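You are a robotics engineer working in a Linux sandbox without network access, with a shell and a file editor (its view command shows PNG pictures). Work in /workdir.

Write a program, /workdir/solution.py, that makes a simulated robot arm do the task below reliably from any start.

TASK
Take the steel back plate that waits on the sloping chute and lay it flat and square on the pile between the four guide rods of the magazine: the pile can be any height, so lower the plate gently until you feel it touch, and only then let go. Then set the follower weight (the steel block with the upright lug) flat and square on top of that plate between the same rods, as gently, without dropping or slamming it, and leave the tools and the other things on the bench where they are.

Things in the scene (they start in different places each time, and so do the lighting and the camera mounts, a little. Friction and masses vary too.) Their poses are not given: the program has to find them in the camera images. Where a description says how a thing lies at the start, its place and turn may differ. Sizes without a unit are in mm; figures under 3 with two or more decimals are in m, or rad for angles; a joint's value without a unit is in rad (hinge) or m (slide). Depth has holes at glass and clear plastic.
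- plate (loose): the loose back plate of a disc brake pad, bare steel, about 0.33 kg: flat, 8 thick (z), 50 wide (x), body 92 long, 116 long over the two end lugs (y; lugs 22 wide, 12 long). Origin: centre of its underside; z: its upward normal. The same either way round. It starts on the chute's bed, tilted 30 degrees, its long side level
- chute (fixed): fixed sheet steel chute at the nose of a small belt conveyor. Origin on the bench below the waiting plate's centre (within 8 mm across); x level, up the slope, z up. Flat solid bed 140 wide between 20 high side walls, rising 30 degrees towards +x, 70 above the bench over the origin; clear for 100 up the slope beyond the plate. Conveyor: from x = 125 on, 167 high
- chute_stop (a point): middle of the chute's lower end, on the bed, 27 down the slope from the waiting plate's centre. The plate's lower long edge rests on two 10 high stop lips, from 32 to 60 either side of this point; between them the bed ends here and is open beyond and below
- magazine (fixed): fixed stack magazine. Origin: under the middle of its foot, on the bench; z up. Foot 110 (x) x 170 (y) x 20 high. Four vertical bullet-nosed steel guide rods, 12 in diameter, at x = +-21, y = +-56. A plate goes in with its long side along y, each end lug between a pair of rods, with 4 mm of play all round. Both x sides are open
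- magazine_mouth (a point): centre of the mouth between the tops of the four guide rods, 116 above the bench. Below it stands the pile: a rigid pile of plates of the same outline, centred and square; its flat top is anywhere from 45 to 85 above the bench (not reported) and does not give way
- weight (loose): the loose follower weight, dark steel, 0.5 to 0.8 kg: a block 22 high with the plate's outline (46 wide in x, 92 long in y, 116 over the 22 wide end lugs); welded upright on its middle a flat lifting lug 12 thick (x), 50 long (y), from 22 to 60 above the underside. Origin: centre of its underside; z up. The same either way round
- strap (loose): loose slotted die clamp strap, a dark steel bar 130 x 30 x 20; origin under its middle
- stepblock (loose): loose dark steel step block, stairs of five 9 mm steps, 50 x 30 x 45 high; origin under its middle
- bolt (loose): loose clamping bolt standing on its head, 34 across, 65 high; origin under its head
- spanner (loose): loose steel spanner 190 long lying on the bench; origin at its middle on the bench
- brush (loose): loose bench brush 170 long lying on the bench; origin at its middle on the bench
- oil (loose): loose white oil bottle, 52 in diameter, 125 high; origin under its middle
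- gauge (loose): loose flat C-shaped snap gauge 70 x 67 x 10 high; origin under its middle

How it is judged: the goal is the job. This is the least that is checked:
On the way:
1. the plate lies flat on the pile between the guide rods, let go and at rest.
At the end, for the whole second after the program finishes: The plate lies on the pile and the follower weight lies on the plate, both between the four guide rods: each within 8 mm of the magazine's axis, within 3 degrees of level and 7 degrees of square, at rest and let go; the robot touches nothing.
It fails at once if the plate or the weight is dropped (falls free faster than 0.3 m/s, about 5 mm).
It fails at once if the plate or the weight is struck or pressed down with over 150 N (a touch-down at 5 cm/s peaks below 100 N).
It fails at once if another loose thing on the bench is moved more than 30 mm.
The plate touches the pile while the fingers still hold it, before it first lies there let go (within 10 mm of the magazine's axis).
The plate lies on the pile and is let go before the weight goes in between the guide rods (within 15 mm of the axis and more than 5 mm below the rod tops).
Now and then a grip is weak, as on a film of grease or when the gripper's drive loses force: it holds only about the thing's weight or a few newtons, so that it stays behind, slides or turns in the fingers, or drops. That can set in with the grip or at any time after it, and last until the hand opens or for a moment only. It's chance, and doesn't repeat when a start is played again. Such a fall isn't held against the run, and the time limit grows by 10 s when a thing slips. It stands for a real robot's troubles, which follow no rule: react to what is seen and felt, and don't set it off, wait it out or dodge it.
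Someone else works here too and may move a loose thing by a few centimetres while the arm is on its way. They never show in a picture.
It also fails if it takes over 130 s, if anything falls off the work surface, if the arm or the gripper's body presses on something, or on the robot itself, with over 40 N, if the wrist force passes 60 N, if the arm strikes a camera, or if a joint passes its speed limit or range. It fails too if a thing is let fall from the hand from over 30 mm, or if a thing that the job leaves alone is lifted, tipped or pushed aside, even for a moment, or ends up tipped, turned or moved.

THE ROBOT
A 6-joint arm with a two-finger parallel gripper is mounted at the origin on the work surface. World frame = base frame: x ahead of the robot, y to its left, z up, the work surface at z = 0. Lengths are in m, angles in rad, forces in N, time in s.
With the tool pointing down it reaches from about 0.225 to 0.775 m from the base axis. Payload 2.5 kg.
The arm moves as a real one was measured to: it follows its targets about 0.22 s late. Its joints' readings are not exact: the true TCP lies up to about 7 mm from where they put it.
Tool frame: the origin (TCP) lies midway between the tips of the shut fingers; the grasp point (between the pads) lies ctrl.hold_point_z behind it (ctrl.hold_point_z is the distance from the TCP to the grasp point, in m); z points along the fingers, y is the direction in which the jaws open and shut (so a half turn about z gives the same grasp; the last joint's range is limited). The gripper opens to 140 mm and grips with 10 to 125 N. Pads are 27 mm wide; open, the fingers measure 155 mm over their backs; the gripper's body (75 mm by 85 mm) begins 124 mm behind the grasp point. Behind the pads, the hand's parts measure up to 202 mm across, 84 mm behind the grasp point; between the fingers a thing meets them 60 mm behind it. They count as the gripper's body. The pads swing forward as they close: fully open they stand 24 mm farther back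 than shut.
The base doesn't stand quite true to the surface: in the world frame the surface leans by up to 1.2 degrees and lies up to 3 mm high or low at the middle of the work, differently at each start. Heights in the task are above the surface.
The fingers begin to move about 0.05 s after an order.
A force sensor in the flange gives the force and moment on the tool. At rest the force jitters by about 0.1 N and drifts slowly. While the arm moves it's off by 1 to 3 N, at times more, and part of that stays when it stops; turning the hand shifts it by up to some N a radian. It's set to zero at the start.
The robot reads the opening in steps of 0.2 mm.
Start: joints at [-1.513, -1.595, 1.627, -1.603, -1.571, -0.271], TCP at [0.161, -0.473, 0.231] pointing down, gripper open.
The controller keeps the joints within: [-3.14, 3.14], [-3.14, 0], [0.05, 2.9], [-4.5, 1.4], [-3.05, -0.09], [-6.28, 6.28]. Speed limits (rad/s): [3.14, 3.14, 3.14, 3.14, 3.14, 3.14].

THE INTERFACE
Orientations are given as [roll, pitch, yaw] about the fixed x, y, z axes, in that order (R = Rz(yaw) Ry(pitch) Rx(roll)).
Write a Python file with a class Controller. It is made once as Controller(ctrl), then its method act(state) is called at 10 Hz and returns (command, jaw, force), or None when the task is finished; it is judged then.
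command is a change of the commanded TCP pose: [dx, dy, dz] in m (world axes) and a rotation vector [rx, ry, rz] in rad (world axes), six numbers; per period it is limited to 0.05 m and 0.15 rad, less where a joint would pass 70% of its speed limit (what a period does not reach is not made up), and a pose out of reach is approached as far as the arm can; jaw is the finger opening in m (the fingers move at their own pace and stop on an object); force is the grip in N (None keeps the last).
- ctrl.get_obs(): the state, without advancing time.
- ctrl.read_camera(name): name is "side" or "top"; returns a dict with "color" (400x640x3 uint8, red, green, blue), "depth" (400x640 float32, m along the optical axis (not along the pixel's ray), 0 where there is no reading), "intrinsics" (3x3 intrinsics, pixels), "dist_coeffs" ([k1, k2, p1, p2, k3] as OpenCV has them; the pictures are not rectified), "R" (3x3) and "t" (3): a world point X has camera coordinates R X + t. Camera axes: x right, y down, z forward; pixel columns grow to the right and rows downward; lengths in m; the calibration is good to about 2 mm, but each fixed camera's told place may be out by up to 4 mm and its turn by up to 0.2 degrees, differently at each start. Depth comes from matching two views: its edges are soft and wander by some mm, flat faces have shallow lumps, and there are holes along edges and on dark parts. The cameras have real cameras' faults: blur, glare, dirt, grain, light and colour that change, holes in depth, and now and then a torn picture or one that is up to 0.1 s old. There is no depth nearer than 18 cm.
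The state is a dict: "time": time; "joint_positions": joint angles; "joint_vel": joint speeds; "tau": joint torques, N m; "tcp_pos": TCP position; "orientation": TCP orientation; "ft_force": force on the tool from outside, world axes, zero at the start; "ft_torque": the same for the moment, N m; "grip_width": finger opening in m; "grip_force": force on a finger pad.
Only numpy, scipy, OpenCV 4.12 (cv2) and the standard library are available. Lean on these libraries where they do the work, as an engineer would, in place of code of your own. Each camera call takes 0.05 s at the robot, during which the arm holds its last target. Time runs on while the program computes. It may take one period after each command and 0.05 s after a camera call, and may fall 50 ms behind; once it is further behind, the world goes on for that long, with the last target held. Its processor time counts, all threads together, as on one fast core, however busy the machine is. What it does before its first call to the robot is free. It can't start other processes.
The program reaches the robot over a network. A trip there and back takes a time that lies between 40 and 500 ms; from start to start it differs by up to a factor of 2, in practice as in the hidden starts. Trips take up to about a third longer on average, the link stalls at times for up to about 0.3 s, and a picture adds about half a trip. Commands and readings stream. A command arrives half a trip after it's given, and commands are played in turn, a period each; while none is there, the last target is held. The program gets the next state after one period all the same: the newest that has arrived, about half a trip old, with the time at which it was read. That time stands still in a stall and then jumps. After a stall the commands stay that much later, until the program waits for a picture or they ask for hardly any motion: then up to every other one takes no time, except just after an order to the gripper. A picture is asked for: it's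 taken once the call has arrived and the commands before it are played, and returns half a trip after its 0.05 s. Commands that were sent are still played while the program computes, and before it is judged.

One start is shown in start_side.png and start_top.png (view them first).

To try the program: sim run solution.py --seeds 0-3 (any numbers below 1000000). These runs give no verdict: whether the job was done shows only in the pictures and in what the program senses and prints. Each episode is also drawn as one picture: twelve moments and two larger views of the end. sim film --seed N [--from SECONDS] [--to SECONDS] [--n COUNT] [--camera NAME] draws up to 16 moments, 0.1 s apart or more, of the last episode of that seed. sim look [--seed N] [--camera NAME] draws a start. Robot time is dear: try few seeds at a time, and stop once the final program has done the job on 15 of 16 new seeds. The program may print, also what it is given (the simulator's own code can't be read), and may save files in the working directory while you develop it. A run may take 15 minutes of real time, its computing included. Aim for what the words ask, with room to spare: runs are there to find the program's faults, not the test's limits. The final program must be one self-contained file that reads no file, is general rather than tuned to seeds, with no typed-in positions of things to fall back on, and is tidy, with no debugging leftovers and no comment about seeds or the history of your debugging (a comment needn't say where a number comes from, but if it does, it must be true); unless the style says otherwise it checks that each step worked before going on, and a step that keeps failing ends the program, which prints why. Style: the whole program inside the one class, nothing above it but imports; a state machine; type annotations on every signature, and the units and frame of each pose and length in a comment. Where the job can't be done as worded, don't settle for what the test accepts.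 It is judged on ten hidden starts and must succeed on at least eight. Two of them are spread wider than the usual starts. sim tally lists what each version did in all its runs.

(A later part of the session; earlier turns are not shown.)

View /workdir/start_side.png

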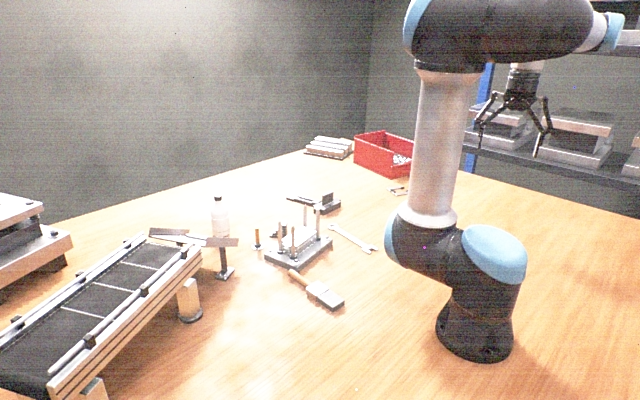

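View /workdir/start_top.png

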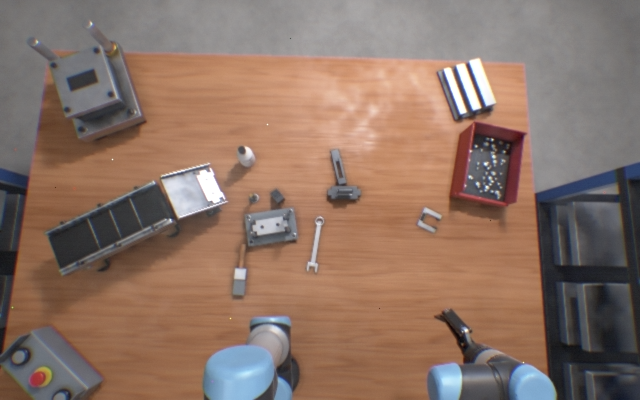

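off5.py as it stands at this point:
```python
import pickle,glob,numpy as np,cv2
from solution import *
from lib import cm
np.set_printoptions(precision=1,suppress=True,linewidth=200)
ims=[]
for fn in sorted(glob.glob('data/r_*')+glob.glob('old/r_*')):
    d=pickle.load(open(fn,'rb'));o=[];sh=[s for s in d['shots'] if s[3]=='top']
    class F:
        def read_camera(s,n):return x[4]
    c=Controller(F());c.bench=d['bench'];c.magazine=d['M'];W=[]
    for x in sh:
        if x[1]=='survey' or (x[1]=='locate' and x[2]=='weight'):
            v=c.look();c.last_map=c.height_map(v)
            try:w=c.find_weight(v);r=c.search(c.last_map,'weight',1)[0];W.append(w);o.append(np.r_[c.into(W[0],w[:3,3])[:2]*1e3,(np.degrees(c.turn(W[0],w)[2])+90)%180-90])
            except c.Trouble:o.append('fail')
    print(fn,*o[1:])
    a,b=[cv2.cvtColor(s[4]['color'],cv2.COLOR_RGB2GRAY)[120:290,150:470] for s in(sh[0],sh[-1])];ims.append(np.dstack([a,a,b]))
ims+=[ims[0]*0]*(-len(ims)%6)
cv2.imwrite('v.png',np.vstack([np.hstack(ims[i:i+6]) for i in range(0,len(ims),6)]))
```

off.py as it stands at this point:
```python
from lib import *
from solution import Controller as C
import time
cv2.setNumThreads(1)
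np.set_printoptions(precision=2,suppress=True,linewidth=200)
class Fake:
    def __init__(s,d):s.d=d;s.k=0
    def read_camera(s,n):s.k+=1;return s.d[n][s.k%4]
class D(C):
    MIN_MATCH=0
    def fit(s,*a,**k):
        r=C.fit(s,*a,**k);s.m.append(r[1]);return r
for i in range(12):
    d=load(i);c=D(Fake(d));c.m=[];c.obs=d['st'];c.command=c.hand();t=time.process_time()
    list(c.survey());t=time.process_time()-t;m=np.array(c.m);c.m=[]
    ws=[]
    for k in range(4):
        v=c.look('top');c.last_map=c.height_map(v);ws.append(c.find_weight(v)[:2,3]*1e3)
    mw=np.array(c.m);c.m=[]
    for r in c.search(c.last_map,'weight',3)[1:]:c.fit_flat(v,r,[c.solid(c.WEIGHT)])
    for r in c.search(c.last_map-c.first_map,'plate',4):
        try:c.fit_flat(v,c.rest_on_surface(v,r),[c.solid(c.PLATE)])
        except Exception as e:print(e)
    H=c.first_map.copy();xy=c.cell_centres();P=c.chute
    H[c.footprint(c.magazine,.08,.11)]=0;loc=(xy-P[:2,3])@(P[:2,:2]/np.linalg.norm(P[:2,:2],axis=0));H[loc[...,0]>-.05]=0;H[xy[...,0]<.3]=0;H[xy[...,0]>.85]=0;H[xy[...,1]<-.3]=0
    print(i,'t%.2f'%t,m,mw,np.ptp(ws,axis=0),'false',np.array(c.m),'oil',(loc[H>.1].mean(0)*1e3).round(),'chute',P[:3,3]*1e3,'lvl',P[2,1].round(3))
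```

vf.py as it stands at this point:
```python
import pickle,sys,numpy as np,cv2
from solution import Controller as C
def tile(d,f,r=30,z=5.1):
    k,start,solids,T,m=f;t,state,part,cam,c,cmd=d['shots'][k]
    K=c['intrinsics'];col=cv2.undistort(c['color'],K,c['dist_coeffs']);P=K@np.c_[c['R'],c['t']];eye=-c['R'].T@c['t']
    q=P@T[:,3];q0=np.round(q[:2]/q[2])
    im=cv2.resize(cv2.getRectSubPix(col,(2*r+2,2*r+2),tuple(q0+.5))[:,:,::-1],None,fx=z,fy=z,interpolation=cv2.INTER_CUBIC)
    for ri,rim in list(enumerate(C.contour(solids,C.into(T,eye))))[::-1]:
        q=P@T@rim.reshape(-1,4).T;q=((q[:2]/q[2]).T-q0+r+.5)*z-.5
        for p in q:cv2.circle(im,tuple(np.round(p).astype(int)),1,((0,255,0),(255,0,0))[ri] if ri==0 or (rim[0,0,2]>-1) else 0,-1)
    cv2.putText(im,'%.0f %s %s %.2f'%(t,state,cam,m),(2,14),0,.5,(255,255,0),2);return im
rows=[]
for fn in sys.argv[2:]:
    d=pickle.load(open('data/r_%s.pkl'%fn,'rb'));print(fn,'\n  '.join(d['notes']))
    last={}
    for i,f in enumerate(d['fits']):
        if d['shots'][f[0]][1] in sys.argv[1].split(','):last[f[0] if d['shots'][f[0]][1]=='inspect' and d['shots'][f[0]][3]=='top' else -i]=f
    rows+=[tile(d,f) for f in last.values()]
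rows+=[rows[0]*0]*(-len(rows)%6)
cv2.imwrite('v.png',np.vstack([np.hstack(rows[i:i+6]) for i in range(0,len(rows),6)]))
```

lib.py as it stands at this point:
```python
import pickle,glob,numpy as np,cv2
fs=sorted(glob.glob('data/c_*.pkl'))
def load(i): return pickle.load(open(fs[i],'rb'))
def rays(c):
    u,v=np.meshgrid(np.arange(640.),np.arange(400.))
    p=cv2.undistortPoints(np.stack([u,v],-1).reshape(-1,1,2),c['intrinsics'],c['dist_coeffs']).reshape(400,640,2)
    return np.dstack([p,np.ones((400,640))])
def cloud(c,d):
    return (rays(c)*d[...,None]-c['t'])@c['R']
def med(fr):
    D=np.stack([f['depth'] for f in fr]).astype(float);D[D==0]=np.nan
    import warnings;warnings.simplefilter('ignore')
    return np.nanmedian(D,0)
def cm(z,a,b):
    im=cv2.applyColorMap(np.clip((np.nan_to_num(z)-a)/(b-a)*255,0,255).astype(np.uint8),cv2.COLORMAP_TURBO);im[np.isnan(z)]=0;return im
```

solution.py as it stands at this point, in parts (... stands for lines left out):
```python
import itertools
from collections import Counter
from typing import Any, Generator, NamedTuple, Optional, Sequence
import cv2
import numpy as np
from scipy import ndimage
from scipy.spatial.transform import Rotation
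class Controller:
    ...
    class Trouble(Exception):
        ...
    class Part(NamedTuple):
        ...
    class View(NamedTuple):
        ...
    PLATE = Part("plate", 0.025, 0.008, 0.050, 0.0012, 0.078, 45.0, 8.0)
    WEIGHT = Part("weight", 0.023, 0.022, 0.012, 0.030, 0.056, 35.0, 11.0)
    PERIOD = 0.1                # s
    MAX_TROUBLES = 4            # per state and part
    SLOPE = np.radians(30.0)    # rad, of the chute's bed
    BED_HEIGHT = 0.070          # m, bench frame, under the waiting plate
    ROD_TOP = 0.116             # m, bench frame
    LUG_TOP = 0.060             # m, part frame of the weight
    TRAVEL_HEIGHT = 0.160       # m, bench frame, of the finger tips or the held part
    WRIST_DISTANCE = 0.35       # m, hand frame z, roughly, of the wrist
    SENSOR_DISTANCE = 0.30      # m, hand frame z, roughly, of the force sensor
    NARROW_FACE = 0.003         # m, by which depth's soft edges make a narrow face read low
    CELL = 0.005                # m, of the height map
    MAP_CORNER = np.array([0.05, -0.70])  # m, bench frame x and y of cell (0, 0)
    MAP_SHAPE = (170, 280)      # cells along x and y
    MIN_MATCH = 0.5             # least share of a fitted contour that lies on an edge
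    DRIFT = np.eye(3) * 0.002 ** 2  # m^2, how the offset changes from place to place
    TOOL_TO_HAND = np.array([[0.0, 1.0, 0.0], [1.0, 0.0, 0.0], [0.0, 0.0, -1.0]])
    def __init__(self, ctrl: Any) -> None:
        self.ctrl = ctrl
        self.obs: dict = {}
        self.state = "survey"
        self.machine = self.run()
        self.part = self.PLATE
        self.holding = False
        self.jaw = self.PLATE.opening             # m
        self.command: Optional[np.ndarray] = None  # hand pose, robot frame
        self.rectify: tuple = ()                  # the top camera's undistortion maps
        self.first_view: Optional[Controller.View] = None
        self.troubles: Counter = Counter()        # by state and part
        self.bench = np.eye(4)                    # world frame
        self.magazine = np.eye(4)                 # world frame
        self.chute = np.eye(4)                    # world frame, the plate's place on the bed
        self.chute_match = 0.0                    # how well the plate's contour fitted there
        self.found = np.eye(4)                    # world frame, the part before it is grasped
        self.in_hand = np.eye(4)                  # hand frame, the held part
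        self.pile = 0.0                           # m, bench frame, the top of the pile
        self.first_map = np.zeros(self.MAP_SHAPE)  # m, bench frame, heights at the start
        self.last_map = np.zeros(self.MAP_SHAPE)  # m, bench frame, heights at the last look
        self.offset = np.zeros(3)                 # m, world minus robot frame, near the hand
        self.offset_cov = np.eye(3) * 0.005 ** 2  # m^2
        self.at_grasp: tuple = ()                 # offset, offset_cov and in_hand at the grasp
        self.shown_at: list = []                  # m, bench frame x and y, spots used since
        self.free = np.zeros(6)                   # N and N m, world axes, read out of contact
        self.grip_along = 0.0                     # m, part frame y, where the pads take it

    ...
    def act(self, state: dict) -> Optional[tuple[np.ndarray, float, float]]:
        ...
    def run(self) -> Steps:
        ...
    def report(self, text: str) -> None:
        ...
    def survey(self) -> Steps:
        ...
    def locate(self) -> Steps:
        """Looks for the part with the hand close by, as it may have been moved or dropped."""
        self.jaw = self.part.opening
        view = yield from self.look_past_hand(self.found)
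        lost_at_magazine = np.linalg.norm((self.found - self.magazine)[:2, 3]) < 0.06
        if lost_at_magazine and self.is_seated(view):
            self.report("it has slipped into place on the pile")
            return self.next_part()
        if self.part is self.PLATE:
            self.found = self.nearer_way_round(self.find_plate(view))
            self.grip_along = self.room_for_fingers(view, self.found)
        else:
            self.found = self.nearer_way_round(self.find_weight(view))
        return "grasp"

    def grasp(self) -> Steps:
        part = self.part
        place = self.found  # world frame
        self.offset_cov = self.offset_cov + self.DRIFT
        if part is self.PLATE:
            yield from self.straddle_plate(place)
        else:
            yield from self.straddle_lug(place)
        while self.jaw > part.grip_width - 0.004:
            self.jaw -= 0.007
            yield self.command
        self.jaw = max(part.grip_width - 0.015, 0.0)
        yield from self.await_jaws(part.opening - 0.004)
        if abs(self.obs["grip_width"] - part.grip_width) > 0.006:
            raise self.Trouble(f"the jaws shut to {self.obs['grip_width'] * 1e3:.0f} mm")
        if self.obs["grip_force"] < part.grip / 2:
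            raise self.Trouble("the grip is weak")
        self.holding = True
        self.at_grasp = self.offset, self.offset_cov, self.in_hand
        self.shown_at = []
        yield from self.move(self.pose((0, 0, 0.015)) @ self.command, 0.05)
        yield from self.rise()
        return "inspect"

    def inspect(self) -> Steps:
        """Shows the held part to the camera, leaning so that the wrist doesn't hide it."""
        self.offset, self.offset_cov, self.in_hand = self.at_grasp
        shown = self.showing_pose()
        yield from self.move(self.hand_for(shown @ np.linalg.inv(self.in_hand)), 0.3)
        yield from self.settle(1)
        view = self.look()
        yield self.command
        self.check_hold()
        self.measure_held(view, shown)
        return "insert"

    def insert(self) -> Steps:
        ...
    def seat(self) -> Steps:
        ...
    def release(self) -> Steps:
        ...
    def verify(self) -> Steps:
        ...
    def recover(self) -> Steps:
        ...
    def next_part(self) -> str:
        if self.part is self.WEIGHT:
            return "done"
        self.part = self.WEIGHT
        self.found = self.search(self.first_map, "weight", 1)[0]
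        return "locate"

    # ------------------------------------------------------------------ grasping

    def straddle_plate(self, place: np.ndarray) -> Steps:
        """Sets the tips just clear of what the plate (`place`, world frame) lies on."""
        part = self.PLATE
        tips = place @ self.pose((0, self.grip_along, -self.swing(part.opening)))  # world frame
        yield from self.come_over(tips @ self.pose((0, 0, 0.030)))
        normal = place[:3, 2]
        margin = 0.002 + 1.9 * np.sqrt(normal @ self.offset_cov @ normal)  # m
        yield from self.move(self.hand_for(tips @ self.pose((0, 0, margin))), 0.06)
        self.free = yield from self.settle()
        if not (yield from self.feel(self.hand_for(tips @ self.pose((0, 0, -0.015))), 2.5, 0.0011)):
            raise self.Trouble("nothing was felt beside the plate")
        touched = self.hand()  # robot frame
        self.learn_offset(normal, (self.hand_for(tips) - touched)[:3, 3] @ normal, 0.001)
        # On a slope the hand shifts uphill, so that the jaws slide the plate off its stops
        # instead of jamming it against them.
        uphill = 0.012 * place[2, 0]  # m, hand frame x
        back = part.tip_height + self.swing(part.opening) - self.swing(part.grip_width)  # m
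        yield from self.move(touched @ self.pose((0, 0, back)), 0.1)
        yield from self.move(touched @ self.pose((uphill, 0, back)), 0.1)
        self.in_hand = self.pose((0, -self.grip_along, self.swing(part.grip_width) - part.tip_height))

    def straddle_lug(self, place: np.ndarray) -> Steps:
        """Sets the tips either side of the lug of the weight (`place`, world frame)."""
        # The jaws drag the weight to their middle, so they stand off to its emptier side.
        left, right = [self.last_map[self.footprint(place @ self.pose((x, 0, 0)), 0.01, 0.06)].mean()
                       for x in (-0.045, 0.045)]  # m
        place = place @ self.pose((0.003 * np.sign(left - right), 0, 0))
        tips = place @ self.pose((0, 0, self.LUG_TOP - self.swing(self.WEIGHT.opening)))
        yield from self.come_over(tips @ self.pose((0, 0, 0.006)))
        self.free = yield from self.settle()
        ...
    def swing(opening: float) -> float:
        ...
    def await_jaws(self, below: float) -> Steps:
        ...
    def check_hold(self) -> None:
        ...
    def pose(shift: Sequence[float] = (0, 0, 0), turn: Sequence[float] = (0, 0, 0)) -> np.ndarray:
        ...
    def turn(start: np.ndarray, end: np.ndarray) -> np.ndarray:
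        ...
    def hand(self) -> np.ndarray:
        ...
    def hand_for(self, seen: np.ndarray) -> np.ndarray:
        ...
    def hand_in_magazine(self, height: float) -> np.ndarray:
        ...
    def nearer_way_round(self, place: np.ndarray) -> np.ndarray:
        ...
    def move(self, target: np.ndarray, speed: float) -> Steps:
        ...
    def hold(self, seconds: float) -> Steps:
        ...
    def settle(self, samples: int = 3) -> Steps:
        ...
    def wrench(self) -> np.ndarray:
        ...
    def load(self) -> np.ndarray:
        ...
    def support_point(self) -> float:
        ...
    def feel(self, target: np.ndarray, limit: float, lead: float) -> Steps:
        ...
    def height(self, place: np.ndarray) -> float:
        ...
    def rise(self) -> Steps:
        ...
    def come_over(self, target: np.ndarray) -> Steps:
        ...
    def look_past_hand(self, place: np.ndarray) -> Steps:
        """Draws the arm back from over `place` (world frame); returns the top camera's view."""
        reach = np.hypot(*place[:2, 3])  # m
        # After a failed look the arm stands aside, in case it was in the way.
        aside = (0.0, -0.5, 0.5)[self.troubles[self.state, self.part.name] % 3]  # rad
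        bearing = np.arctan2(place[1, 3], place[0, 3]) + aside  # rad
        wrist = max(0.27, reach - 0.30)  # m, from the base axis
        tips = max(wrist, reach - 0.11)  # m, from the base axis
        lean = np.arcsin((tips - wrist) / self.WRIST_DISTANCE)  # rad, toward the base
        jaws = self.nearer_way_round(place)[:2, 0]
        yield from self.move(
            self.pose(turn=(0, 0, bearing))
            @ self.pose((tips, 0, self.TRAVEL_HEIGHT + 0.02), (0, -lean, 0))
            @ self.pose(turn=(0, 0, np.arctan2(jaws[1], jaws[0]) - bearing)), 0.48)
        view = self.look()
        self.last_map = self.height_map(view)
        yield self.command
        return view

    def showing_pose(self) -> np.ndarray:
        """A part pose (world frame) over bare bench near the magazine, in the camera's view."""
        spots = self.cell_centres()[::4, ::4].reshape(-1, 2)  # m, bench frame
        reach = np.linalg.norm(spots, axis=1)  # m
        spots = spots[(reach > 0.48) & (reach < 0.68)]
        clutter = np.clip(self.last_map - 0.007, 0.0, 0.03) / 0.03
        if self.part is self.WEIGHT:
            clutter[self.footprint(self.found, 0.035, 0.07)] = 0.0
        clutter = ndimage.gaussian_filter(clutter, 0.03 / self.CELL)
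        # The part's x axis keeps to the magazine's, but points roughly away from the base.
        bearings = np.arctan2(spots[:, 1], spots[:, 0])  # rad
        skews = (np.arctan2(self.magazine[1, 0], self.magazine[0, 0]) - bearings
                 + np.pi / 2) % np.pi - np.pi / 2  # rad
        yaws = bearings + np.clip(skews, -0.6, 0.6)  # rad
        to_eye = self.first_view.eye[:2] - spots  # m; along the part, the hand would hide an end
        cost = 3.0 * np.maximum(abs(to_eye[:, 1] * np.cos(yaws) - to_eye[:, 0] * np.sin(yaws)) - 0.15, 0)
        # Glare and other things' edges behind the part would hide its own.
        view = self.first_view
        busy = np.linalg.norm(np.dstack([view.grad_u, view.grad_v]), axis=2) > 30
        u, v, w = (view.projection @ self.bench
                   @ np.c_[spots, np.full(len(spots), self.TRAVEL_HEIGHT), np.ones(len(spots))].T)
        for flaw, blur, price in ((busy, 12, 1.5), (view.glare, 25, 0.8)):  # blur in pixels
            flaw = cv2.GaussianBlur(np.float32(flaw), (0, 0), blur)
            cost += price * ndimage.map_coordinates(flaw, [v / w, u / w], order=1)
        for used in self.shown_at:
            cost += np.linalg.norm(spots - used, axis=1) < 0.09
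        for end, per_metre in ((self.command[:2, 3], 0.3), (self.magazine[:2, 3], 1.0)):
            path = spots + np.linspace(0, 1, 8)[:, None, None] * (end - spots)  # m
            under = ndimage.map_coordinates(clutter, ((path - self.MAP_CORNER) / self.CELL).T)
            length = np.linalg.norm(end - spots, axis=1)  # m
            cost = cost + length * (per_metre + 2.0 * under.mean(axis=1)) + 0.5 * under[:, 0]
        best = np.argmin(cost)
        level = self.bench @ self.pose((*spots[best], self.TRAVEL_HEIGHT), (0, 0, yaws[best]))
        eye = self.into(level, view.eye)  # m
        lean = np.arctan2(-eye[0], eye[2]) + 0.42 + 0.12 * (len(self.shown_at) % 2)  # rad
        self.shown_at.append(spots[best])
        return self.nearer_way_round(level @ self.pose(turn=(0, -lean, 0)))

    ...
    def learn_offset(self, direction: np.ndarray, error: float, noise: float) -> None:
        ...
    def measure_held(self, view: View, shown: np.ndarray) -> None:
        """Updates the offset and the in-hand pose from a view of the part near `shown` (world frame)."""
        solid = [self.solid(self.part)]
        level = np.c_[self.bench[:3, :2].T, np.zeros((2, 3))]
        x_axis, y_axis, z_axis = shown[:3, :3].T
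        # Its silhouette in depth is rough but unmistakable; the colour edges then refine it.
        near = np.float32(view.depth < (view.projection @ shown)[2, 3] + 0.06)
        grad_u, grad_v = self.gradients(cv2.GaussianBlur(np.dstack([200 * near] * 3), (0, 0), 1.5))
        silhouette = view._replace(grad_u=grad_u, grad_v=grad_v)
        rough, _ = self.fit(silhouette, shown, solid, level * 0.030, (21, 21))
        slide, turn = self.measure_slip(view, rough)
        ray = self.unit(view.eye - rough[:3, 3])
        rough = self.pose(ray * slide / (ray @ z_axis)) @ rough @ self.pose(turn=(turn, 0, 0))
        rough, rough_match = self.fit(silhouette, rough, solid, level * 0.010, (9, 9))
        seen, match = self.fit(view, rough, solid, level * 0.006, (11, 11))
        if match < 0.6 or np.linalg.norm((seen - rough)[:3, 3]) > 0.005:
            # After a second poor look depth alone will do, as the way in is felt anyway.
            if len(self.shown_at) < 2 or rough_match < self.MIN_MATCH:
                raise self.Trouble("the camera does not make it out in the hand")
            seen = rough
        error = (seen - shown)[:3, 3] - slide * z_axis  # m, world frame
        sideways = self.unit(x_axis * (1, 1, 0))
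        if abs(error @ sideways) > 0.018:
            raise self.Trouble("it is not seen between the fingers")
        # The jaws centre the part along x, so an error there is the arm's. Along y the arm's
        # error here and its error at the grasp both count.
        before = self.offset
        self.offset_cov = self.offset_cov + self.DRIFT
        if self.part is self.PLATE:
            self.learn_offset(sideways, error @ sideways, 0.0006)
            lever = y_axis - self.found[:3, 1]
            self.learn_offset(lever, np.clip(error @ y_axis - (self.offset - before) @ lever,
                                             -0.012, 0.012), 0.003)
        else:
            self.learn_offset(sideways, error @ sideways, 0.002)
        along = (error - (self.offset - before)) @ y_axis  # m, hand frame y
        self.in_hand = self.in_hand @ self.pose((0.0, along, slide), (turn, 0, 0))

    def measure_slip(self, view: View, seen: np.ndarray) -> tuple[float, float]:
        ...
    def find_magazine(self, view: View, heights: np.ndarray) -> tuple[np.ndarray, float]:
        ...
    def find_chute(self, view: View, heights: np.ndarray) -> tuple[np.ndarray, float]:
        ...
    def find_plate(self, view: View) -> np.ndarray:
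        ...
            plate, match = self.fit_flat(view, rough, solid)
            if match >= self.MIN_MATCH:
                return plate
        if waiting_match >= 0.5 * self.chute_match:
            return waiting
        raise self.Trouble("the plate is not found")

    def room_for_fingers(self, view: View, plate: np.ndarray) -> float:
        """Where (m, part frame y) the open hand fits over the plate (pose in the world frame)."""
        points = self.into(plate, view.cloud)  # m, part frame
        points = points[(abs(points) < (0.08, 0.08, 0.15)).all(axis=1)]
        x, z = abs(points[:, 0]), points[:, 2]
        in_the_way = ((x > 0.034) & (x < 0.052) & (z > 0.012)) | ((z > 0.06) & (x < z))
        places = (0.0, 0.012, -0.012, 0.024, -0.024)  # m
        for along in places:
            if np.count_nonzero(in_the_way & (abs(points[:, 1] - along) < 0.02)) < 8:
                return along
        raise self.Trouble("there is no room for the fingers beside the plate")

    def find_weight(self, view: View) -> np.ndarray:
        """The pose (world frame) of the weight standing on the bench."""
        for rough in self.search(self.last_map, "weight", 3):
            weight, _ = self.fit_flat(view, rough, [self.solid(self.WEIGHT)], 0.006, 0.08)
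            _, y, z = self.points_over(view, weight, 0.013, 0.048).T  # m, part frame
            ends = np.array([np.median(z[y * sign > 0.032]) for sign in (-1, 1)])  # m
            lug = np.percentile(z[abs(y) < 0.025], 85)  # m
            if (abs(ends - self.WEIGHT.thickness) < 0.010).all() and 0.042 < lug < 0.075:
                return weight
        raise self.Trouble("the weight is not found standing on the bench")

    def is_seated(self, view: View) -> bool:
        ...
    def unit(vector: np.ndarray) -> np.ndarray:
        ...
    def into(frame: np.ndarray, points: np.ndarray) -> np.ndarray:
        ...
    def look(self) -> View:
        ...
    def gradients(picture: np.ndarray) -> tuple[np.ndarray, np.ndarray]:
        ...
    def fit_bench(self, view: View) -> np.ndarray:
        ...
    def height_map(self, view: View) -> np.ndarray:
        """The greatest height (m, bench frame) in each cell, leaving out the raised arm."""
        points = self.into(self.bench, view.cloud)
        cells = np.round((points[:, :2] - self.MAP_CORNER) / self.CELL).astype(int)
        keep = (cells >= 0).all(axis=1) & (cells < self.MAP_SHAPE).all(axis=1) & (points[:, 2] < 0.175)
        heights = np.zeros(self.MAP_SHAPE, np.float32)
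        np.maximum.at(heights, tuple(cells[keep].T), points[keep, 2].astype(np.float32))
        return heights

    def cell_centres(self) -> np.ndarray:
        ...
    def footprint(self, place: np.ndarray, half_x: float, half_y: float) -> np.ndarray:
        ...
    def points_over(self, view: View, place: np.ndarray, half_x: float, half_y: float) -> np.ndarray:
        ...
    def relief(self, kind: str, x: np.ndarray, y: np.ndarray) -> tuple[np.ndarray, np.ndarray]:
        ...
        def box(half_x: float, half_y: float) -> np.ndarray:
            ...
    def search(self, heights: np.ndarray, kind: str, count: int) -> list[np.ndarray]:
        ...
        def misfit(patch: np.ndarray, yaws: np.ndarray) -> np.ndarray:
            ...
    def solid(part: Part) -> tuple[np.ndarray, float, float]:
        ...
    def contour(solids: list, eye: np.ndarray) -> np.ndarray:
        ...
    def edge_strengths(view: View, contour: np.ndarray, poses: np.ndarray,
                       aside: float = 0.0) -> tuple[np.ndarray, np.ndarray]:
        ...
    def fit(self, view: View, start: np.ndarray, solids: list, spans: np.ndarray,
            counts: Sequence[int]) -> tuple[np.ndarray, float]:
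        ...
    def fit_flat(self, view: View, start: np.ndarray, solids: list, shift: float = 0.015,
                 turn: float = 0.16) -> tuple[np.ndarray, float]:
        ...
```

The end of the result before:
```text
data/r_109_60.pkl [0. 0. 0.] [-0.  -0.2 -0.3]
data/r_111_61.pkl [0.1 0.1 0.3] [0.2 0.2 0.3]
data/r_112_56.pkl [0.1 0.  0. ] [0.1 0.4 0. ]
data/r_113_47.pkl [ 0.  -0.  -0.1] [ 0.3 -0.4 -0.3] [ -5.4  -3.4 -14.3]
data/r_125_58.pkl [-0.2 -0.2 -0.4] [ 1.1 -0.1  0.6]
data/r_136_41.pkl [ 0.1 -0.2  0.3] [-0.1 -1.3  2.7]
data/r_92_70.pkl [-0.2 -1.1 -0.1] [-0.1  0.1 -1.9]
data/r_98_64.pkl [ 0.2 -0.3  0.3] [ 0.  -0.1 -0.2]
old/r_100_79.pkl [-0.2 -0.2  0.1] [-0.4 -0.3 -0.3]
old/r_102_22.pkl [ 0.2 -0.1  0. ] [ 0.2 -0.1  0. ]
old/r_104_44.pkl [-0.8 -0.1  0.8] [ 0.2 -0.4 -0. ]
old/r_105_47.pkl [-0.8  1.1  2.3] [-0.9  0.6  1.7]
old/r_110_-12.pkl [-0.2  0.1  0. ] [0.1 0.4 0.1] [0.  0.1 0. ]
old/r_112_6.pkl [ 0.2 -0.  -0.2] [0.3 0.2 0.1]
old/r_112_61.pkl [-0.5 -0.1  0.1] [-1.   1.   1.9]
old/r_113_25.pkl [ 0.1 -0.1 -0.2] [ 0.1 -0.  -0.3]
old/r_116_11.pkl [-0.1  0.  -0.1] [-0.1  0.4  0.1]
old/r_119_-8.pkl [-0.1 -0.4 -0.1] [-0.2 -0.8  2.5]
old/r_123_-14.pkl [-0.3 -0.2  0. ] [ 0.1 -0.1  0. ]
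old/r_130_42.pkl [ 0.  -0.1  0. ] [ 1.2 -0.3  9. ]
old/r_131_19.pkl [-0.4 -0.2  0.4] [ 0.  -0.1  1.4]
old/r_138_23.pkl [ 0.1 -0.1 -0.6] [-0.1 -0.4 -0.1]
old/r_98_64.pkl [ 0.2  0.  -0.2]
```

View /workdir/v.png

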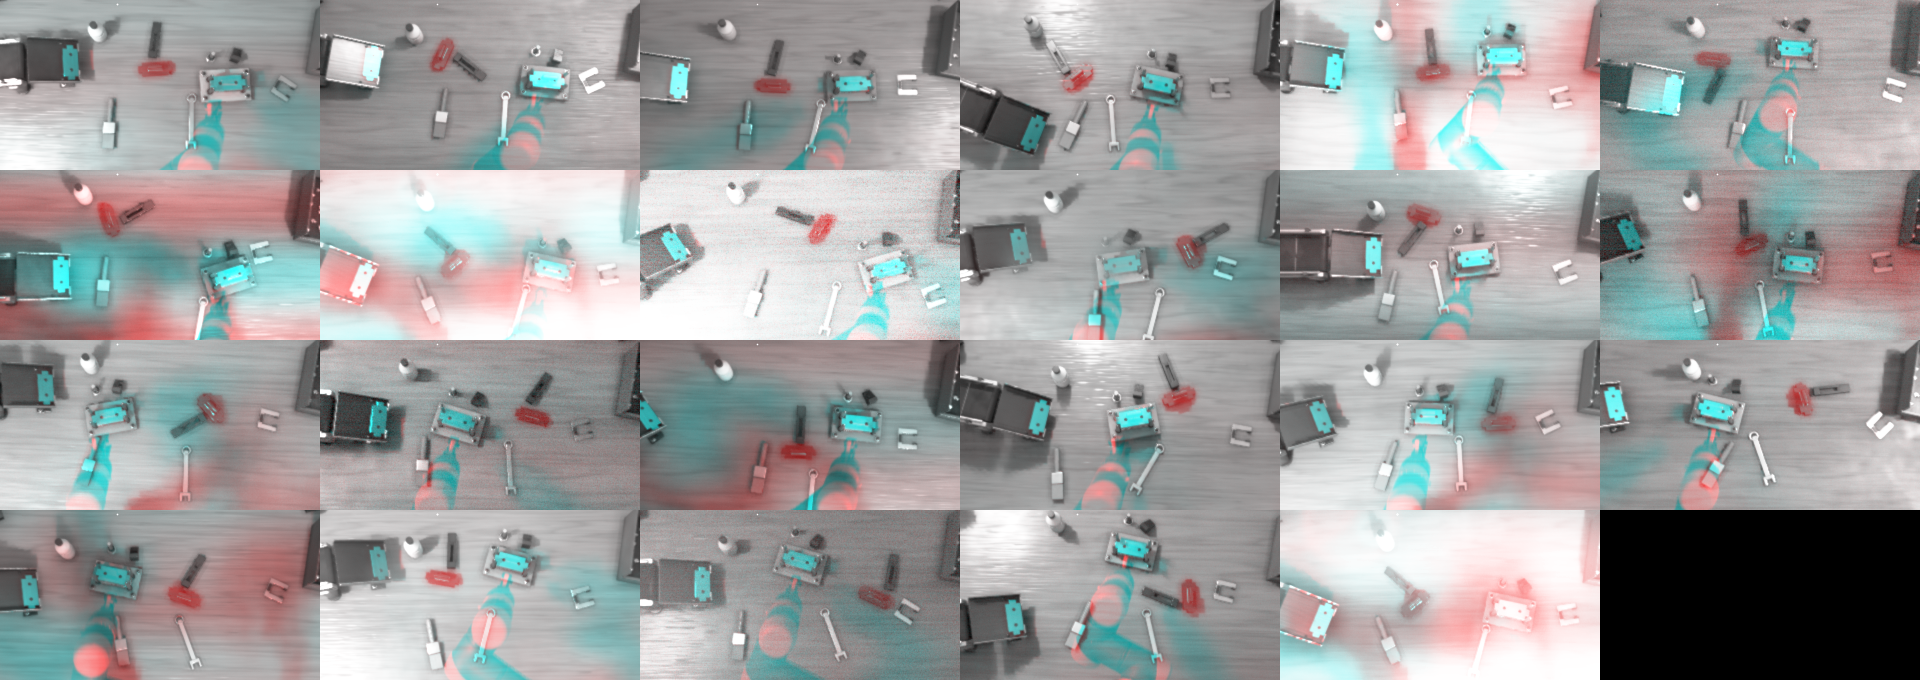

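```bash
cd /workdir; python3 - <<'E'
exec(open('ed.py').read())
sub("max(0.27, reach - 0.30)","max(0.27, reach - 0.32)")
sub("reach - 0.11)","reach - 0.15)")
sub("0.006, 0.08)","0.006, 0.14)")
sub("        keep = (cells >= 0).all(axis=1) & (cells < self.MAP_SHAPE).all(axis=1) & (points[:, 2] < 0.175)\n",
"""        arm = cv2.dilate(np.uint8(points[:, 2] > 0.17).reshape(view.depth.shape), np.ones((11, 11)))
        keep = (cells >= 0).all(axis=1) & (cells < self.MAP_SHAPE).all(axis=1) & (arm.ravel() == 0)
""")
save()
E
python3 off5.py | awk '{print}' | grep -E "113_47|130_42|136_41|119|105|fail"; sed -i "s/look('top')/look()/; /for r in c.search(c.last_map,'weight'/,\$d" off.py; echo "    print(i,m,mw,c.chute[:3,3]*1e3)" >> off.py; python3 off.py
cat > x.txt <<'E'
Dev=Controller
class Controller(Dev):
    def act(s,st):
        r=Dev.act(s,st)
        if r is None:return r
        if not hasattr(s,'plan') and s.state=='locate':
            s.plan=[('inspect','plate',1.2),('insert','plate',0.1),('inspect','weight',0.9),('seat','plate',.2),('insert','weight',.6),('seat','weight',.5)][PICK];s.t0=None;print(s.plan)
        if hasattr(s,'plan'):
            if s.t0 is None and (s.state,s.part.name)==s.plan[:2]:s.t0=st['time']+s.plan[2]
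            if s.t0 and s.t0<st['time']<s.t0+.35:return r[0],s.part.grip_width+.008,r[2]
        return r
E
mv data/r_* old/; for k in 0 1 2; do python3 mkdev.py x.txt; sed "s/PICK/$k/" dev.py > drop$k.py; sim run drop$k.py --seeds $((22+k)) & done; wait
```

```text
data/r_113_47.pkl [0.  0.1 0.3] [ 0.5 -0.4  0. ] [-0.4  0.  -0.2]
data/r_136_41.pkl [ 0.1 -0.5  0.5] [-0.1 -0.5  0.5]
old/r_105_47.pkl [-0.8  1.1  2.3] [-0.9  0.8  1.8]
old/r_119_-8.pkl [-0.1 -0.4 -0. ] [-0.1 -0.4 -0. ]
old/r_130_42.pkl [ 0.  -0.1  0.3] [0.5 0.  1. ]
0 [0.89 0.89 0.93 0.93] [0.89 0.85 0.82 0.82] [580.82 301.47  74.13]
1 [0.86 0.86 0.93 0.93] [0.64 0.64 0.64 0.64] [578.95 218.85  80.3 ]
2 [0.92 0.92 0.86 0.86] [0.74 0.74 0.67 0.74] [556.38 352.48  66.46]
3 [0.87 0.87 0.93 0.93] [0.89 0.78 0.85 0.89] [444.93 266.94  70.21]
4 [0.88 0.88 0.76 0.76] [0.9 0.9 0.9 0.9] [649.64 231.11  73.59]
5 [0.79 0.82 0.83 0.86] [0.85 0.89 0.89 0.89] [561.89 230.83  78.07]
6 [0.9 0.9 1.  1. ] [0.71 0.71 0.71 0.71] [562.72 184.16  76.16]
7 [0.9 0.9 0.8 0.8] [0.89 0.89 0.89 0.89] [564.37 393.66  69.36]
8 [0.99 1.   0.86 0.86] [0.89 0.82 1.   0.93] [613.98 325.72  71.65]
9 [0.91 0.92 0.86 0.86] [0.75 0.75 0.75 0.78] [596.43 321.55  61.58]
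10 [0.83 0.83 1.   1.  ] [0.64 0.64 0.67 0.53] [462.64 306.83  72.04]
11 [0.92 0.92 0.93 0.93] [0.46 0.49 0.53 0.49] [641.01 276.05  77.84]
seed 22: stopped at 22.60 s: the force at the wrist passed 60 N (22.6 s, 0.34 s of it while the program computed)
  peaks (forces smoothed over 0.04 s; joint_speed as a share of its limit): {'wrist_N': 60.35, 'joint_speed': 0.5}
  printed:
    ('inspect', 'plate', 1.2)
      17.4 s  inspect plate: it slipped out of the fingers
seed 22 drawn, picture: /workdir/pics/film_48_22.png
1 run
seed 23: ran (35.7 s, 0.39 s of it while the program computed)
  peaks (forces smoothed over 0.04 s; joint_speed as a share of its limit): {'wrist_N': 11.02, 'joint_speed': 0.47}
  printed:
    ('insert', 'plate', 0.1)
      26.0 s  insert plate: it slipped out of the fingers
      28.1 s  locate plate: there is no room for the fingers beside the plate
      29.9 s  locate plate: there is no room for the fingers beside the plate
      32.3 s  locate plate: there is no room for the fingers beside the plate
      34.1 s  locate plate: there is no room for the fingers beside the plate
      34.1 s  locate plate: giving up, this step keeps failing: there is no room for the fingers beside the plate
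    data/r_122_2.pkl pile 65.4 25.1 held [0.  2.2 0.7] tilt 0.0 m [0.83, 0.87] pile-err []
seed 23 drawn, picture: /workdir/pics/film_49_23.png
1 run
seed 24: ran (86.49 s, 0.35 s of it while the program computed)
  peaks (forces smoothed over 0.04 s; joint_speed as a share of its limit): {'wrist_N': 18.73, 'joint_speed': 0.53}
  printed:
    ('inspect', 'weight', 0.9)
      48.8 s  inspect weight: it slipped out of the fingers
      84.9 s  done weight: the plate and the weight lie on the pile
    data/r_107_-10.pkl pile 46.1 17.9 held [ 0.  -3.2  0.7] tilt 0.0 m [0.92, 0.92] | held: moved 2 m 0.89 | held: moved 54 m 0.74 | 63.9 held [  0.   -1.6 -30. ] tilt 0.0 m [0.75, 0.92] pile-err ['1.5', '2.9']
seed 24 drawn, picture: /workdir/pics/film_50_24.png
1 run
```

```bash
cd /workdir; sim film --seed 22 --from 16.5 --to 22.6 --n 9; python3 vf.py locate 122_2 >/dev/null;  sim film --seed 23 --from 25 --to 29 --n 4; ls -t pics | head -2
```

View /workdir/pics/film_48_22.png

View /workdir/v.png

```text
picture: /workdir/pics/part_1_22.png
picture: /workdir/pics/part_2_23.png
part_2_23.png
part_1_22.png
```

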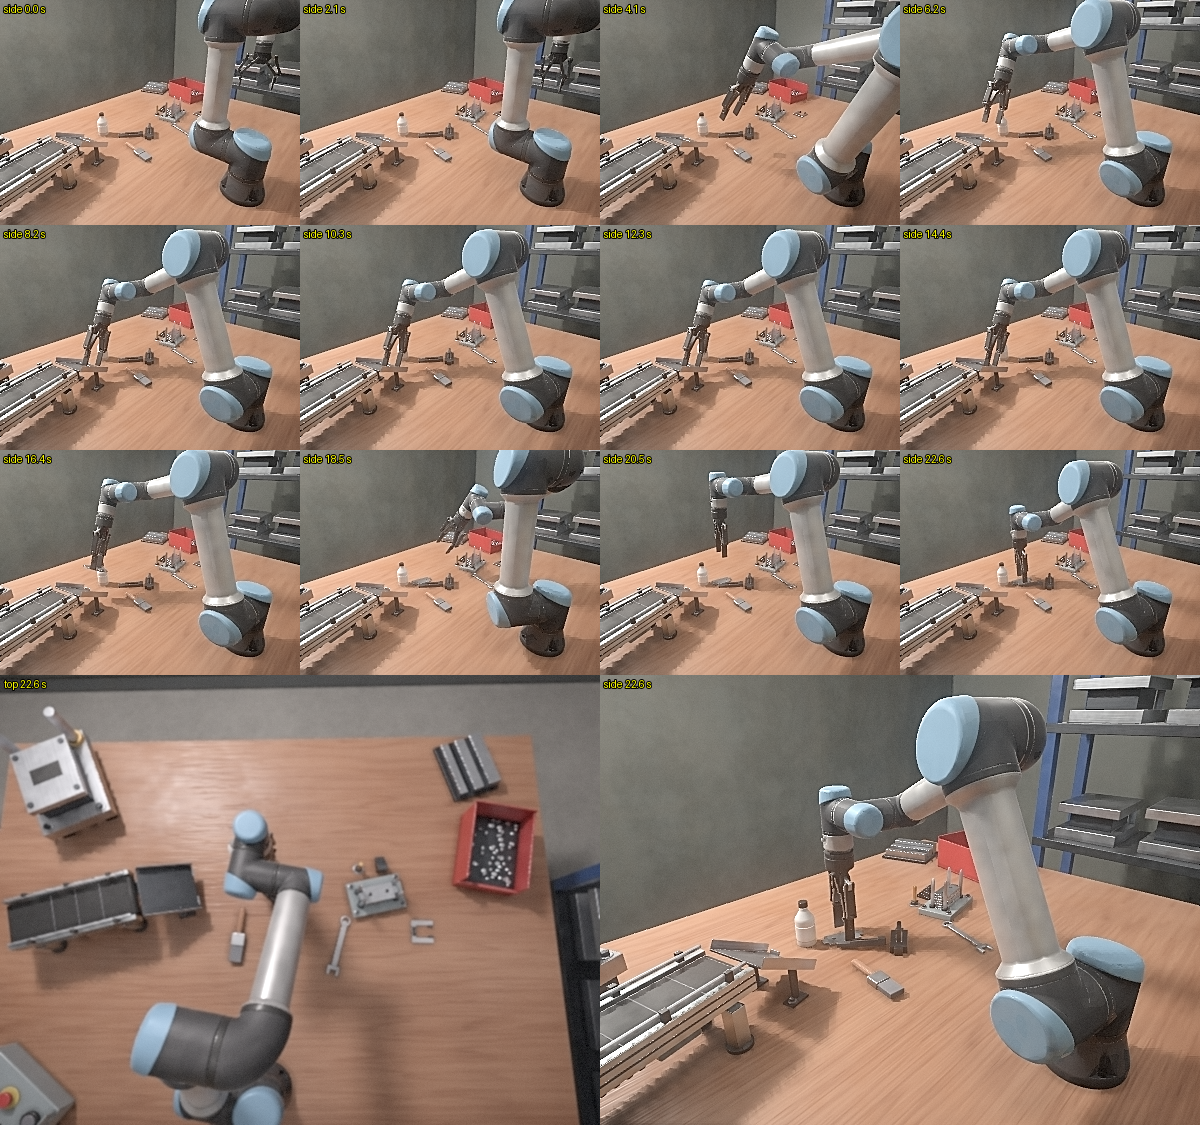

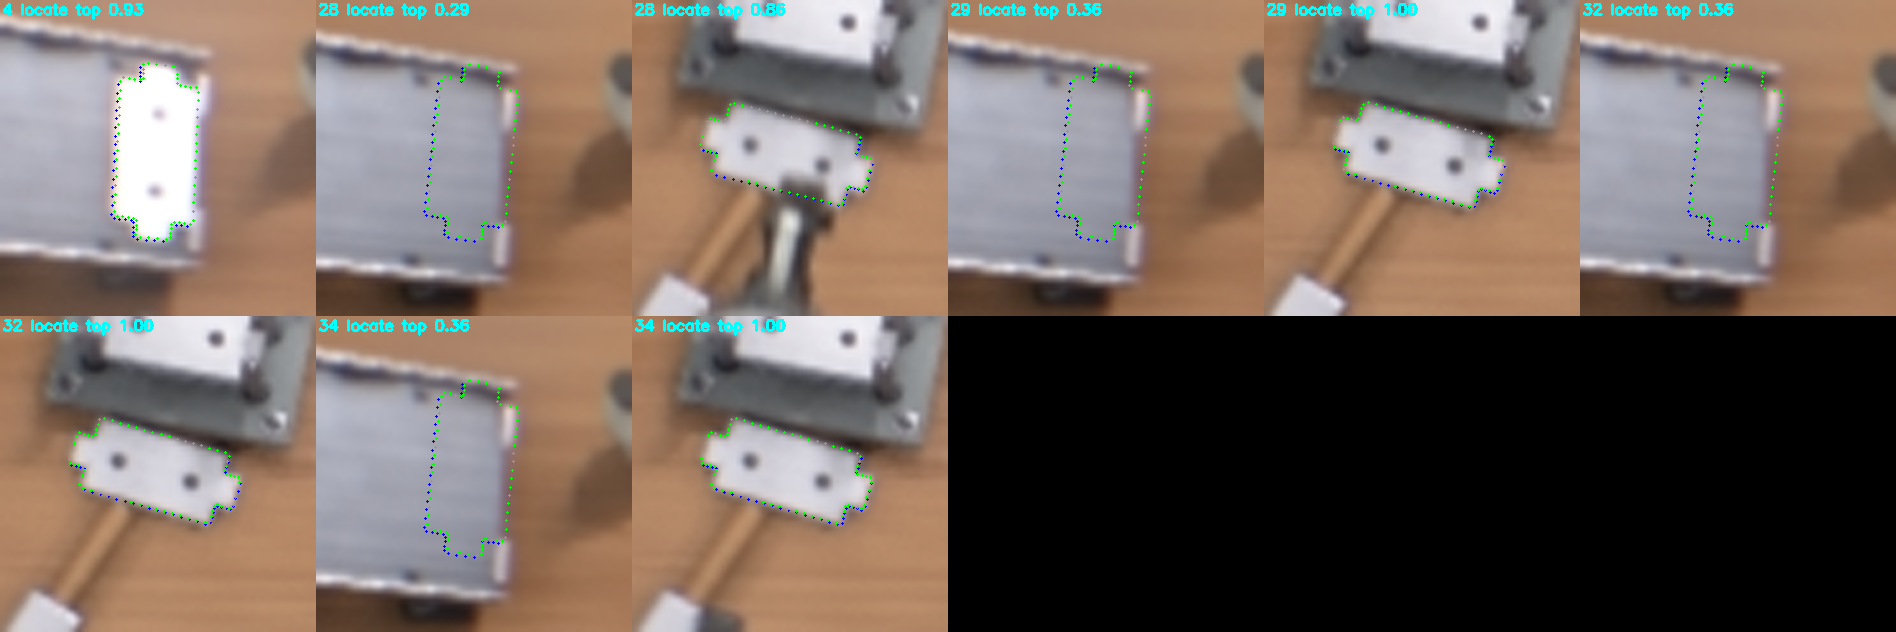

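```bash
cd /workdir; python3 - <<'E'
exec(open('ed.py').read())
rep("    def straddle_plate(","        # On a slope",'''    def straddle_plate(self, place: np.ndarray) -> Steps:
        """Sets the tips just clear of what the plate (`place`, world frame) lies on."""
        part, normal = self.PLATE, place[:3, 2]
        doubt = 0.002 + 1.9 * np.sqrt(normal @ self.offset_cov @ normal)  # m, along the normal
        on_chute = np.linalg.norm((place - self.chute)[:3, 3]) < 0.015
        if on_chute:
            along, first, last = 0.0, doubt, -0.015  # m, part frame y, z and z of the tips
        else:  # a dropped plate may lie on something, with nothing under the fingers
            along, self.jaw, obstacle = self.room_for_fingers(place)
            first = max(obstacle, part.thickness) + doubt
            last = -doubt if self.height(place) < 0.003 else 0.0
        tips = place @ self.pose((0, along, -self.swing(self.jaw)))  # world frame
        yield from self.come_over(tips @ self.pose((0, 0, first + 0.018)))
        yield from self.move(self.hand_for(tips @ self.pose((0, 0, first))), 0.06)
        self.free = yield from self.settle()
        felt = yield from self.feel(self.hand_for(tips @ self.pose((0, 0, last))), 2.5, 0.0011)
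        touched = self.hand()  # robot frame
        early = (touched - self.hand_for(tips))[:3, 3] @ normal  # m
        if on_chute and not felt:
            raise self.Trouble("the chute's bed was not felt")
        if on_chute:
            self.learn_offset(normal, -early, 0.001)
        elif early > 0.007:
            raise self.Trouble("a finger met something beside the plate")
''')
sub("self.swing(part.opening) - self.swing(part.grip_width)  # m","self.swing(self.jaw) - self.swing(part.grip_width)  # m")
sub("(0, -self.grip_along, self.swing","(0, -along, self.swing")
sub("        self.grip_along = 0.0                     # m, part frame y, where the pads take it\n","")
rep("        if self.part is self.PLATE:\n            self.found = self.nearer",'        return "grasp"','''        find = self.find_plate if self.part is self.PLATE else self.find_weight
        self.found = self.nearer_way_round(find(view))
''')
sub("        while self.jaw > part.grip_width - 0.004:","        opening = self.jaw  # m\n        while self.jaw > part.grip_width - 0.004:")
sub("await_jaws(part.opening - 0.004)","await_jaws(opening - 0.004)")
rep("    def room_for_fingers(","    def find_weight(",'''    def room_for_fingers(self, plate: np.ndarray) -> tuple[float, float, float]:
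        """Where the hand best fits over a plate (pose in the world frame) among other things.

        Returns the place along the plate (m, part frame y), the jaws' opening (m) and the
        height of the tips (m, part frame z) at which the hand may meet something.
        """
        points = self.into(plate, self.last_view.cloud)  # m, part frame
        x, y, z = points[(abs(points) < (0.085, 0.05, 0.14)).all(axis=1)].T
        options = []
        for opening, along in itertools.product((self.PLATE.opening, 0.066),
                                                (0.0, 0.012, -0.012, 0.024, -0.024)):
            past_pad = abs(x) - opening / 2  # m; the fingers flare out above the pads
            meets = z - np.where(past_pad < 0.012, 0.0, 0.045 + past_pad)  # m
            meets = np.sort(np.r_[np.zeros(5), meets[(past_pad > -0.002) & (abs(y - along) < 0.019)]])
            cost = max(meets[-5], 0.005) + 0.1 * (abs(along) + self.PLATE.opening - opening)
            options.append((cost, along, opening, meets[-5]))
        _, along, opening, obstacle = min(options)
        if obstacle > 0.02:
            raise self.Trouble("there is no room for the fingers beside the plate")
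        return along, opening, obstacle

''')
sub("        self.last_map = self.height_map(view)\n","        self.last_view, self.last_map = view, self.height_map(view)\n")
sub("        self.first_view: Optional[Controller.View] = None\n","        self.first_view: Optional[Controller.View] = None\n        self.last_view: Optional[Controller.View] = None\n")
sub("clutter, 0.03 / self.CELL)","clutter, 0.04 / self.CELL)")
sub("np.clip(self.last_map - 0.007, 0.0, 0.03) / 0.03","np.clip(self.first_map / 0.006 - 1.0, 0.0, 1.0)")
sub("""        if self.part is self.WEIGHT:
            clutter[self.footprint(self.found, 0.035, 0.07)] = 0.0""","""        if self.part is self.WEIGHT:
            clutter[self.footprint(self.found, 0.035, 0.07)] = 0.0""")
sub("(per_metre + 2.0 * under.mean(axis=1)) + 0.5 * under[:, 0]","(per_metre + 3.0 * under.mean(axis=1)) + 1.2 * under[:, 0]")
sub("(reach > 0.48) & (reach < 0.68)","(reach > 0.46) & (reach < 0.72)")
sub("        self.offset, self.offset_cov, self.in_hand = self.at_grasp\n","        self.offset, self.offset_cov, self.in_hand = self.at_grasp\n")
save()
E
cat > sp.py <<'E'
from lib import *
from solution import Controller as C
class Fake:
    def __init__(s,d):s.d=d;s.k=0
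    def read_camera(s,n):s.k+=1;return s.d[n][s.k%4]
ims=[]
for i in range(12):
    d=load(i);c=C(Fake(d));c.obs=d['st'];c.command=c.hand();list(c.survey());c.last_map=c.first_map
    im=cm(c.first_map.astype(float),0,.06)
    px=lambda p:tuple(((p[:2]-c.MAP_CORNER)/c.CELL).astype(int)[::-1])
    for c.part,T,col in((c.PLATE,c.chute,(255,255,255)),(c.WEIGHT,c.search(c.first_map,'weight',1)[0],(255,0,255))):
        c.command=c.found=T;c.shown_at=[];S=c.showing_pose()
        cv2.circle(im,px(S[:3,3]),11,col);cv2.line(im,px(S[:3,3]),px(T[:3,3]),col);cv2.line(im,px(S[:3,3]),px(c.magazine[:3,3]),col)
        print(i,S[:2,3].round(2),round(np.linalg.norm((S-c.magazine)[:2,3]),2),round(np.degrees(np.arccos(S[2,2]))),end=' ')
    print();ims.append(cv2.resize(im[::-1,::-1][:130,40:250],None,fx=2.2,fy=2.2))
cv2.imwrite('v.png',np.vstack([np.hstack(ims[i:i+4]) for i in range(0,12,4)]))
E
python3 sp.py
```

View /workdir/v.png

```text
0 [0.71 0.02] 0.15 42 0 [ 0.45 -0.24] 0.22 29 
1 [0.59 0.04] 0.17 38 1 [ 0.67 -0.24] 0.2 40 
2 [ 0.47 -0.06] 0.19 30 2 [ 0.47 -0.06] 0.19 30 
3 [ 0.53 -0.06] 0.17 33 3 [ 0.65 -0.3 ] 0.19 42 
4 [ 0.49 -0.06] 0.22 31 4 [ 0.47 -0.22] 0.18 32 
5 [ 0.71 -0.06] 0.15 42 5 [ 0.69 -0.18] 0.2 42 
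6 [0.51 0.04] 0.17 36 6 [ 0.47 -0.28] 0.18 31 
7 [ 0.69 -0.16] 0.2 41 7 [ 0.41 -0.24] 0.16 26 
8 [ 0.47 -0.02] 0.23 28 8 [ 0.69 -0.16] 0.18 40 
9 [ 0.51 -0.2 ] 0.2 31 9 [ 0.53 -0.2 ] 0.2 32 
10 [ 0.47 -0.12] 0.2 31 10 [ 0.53 -0.14] 0.19 34 
11 [ 0.71 -0.06] 0.2 41 11 [ 0.63 -0.12] 0.2 36
```

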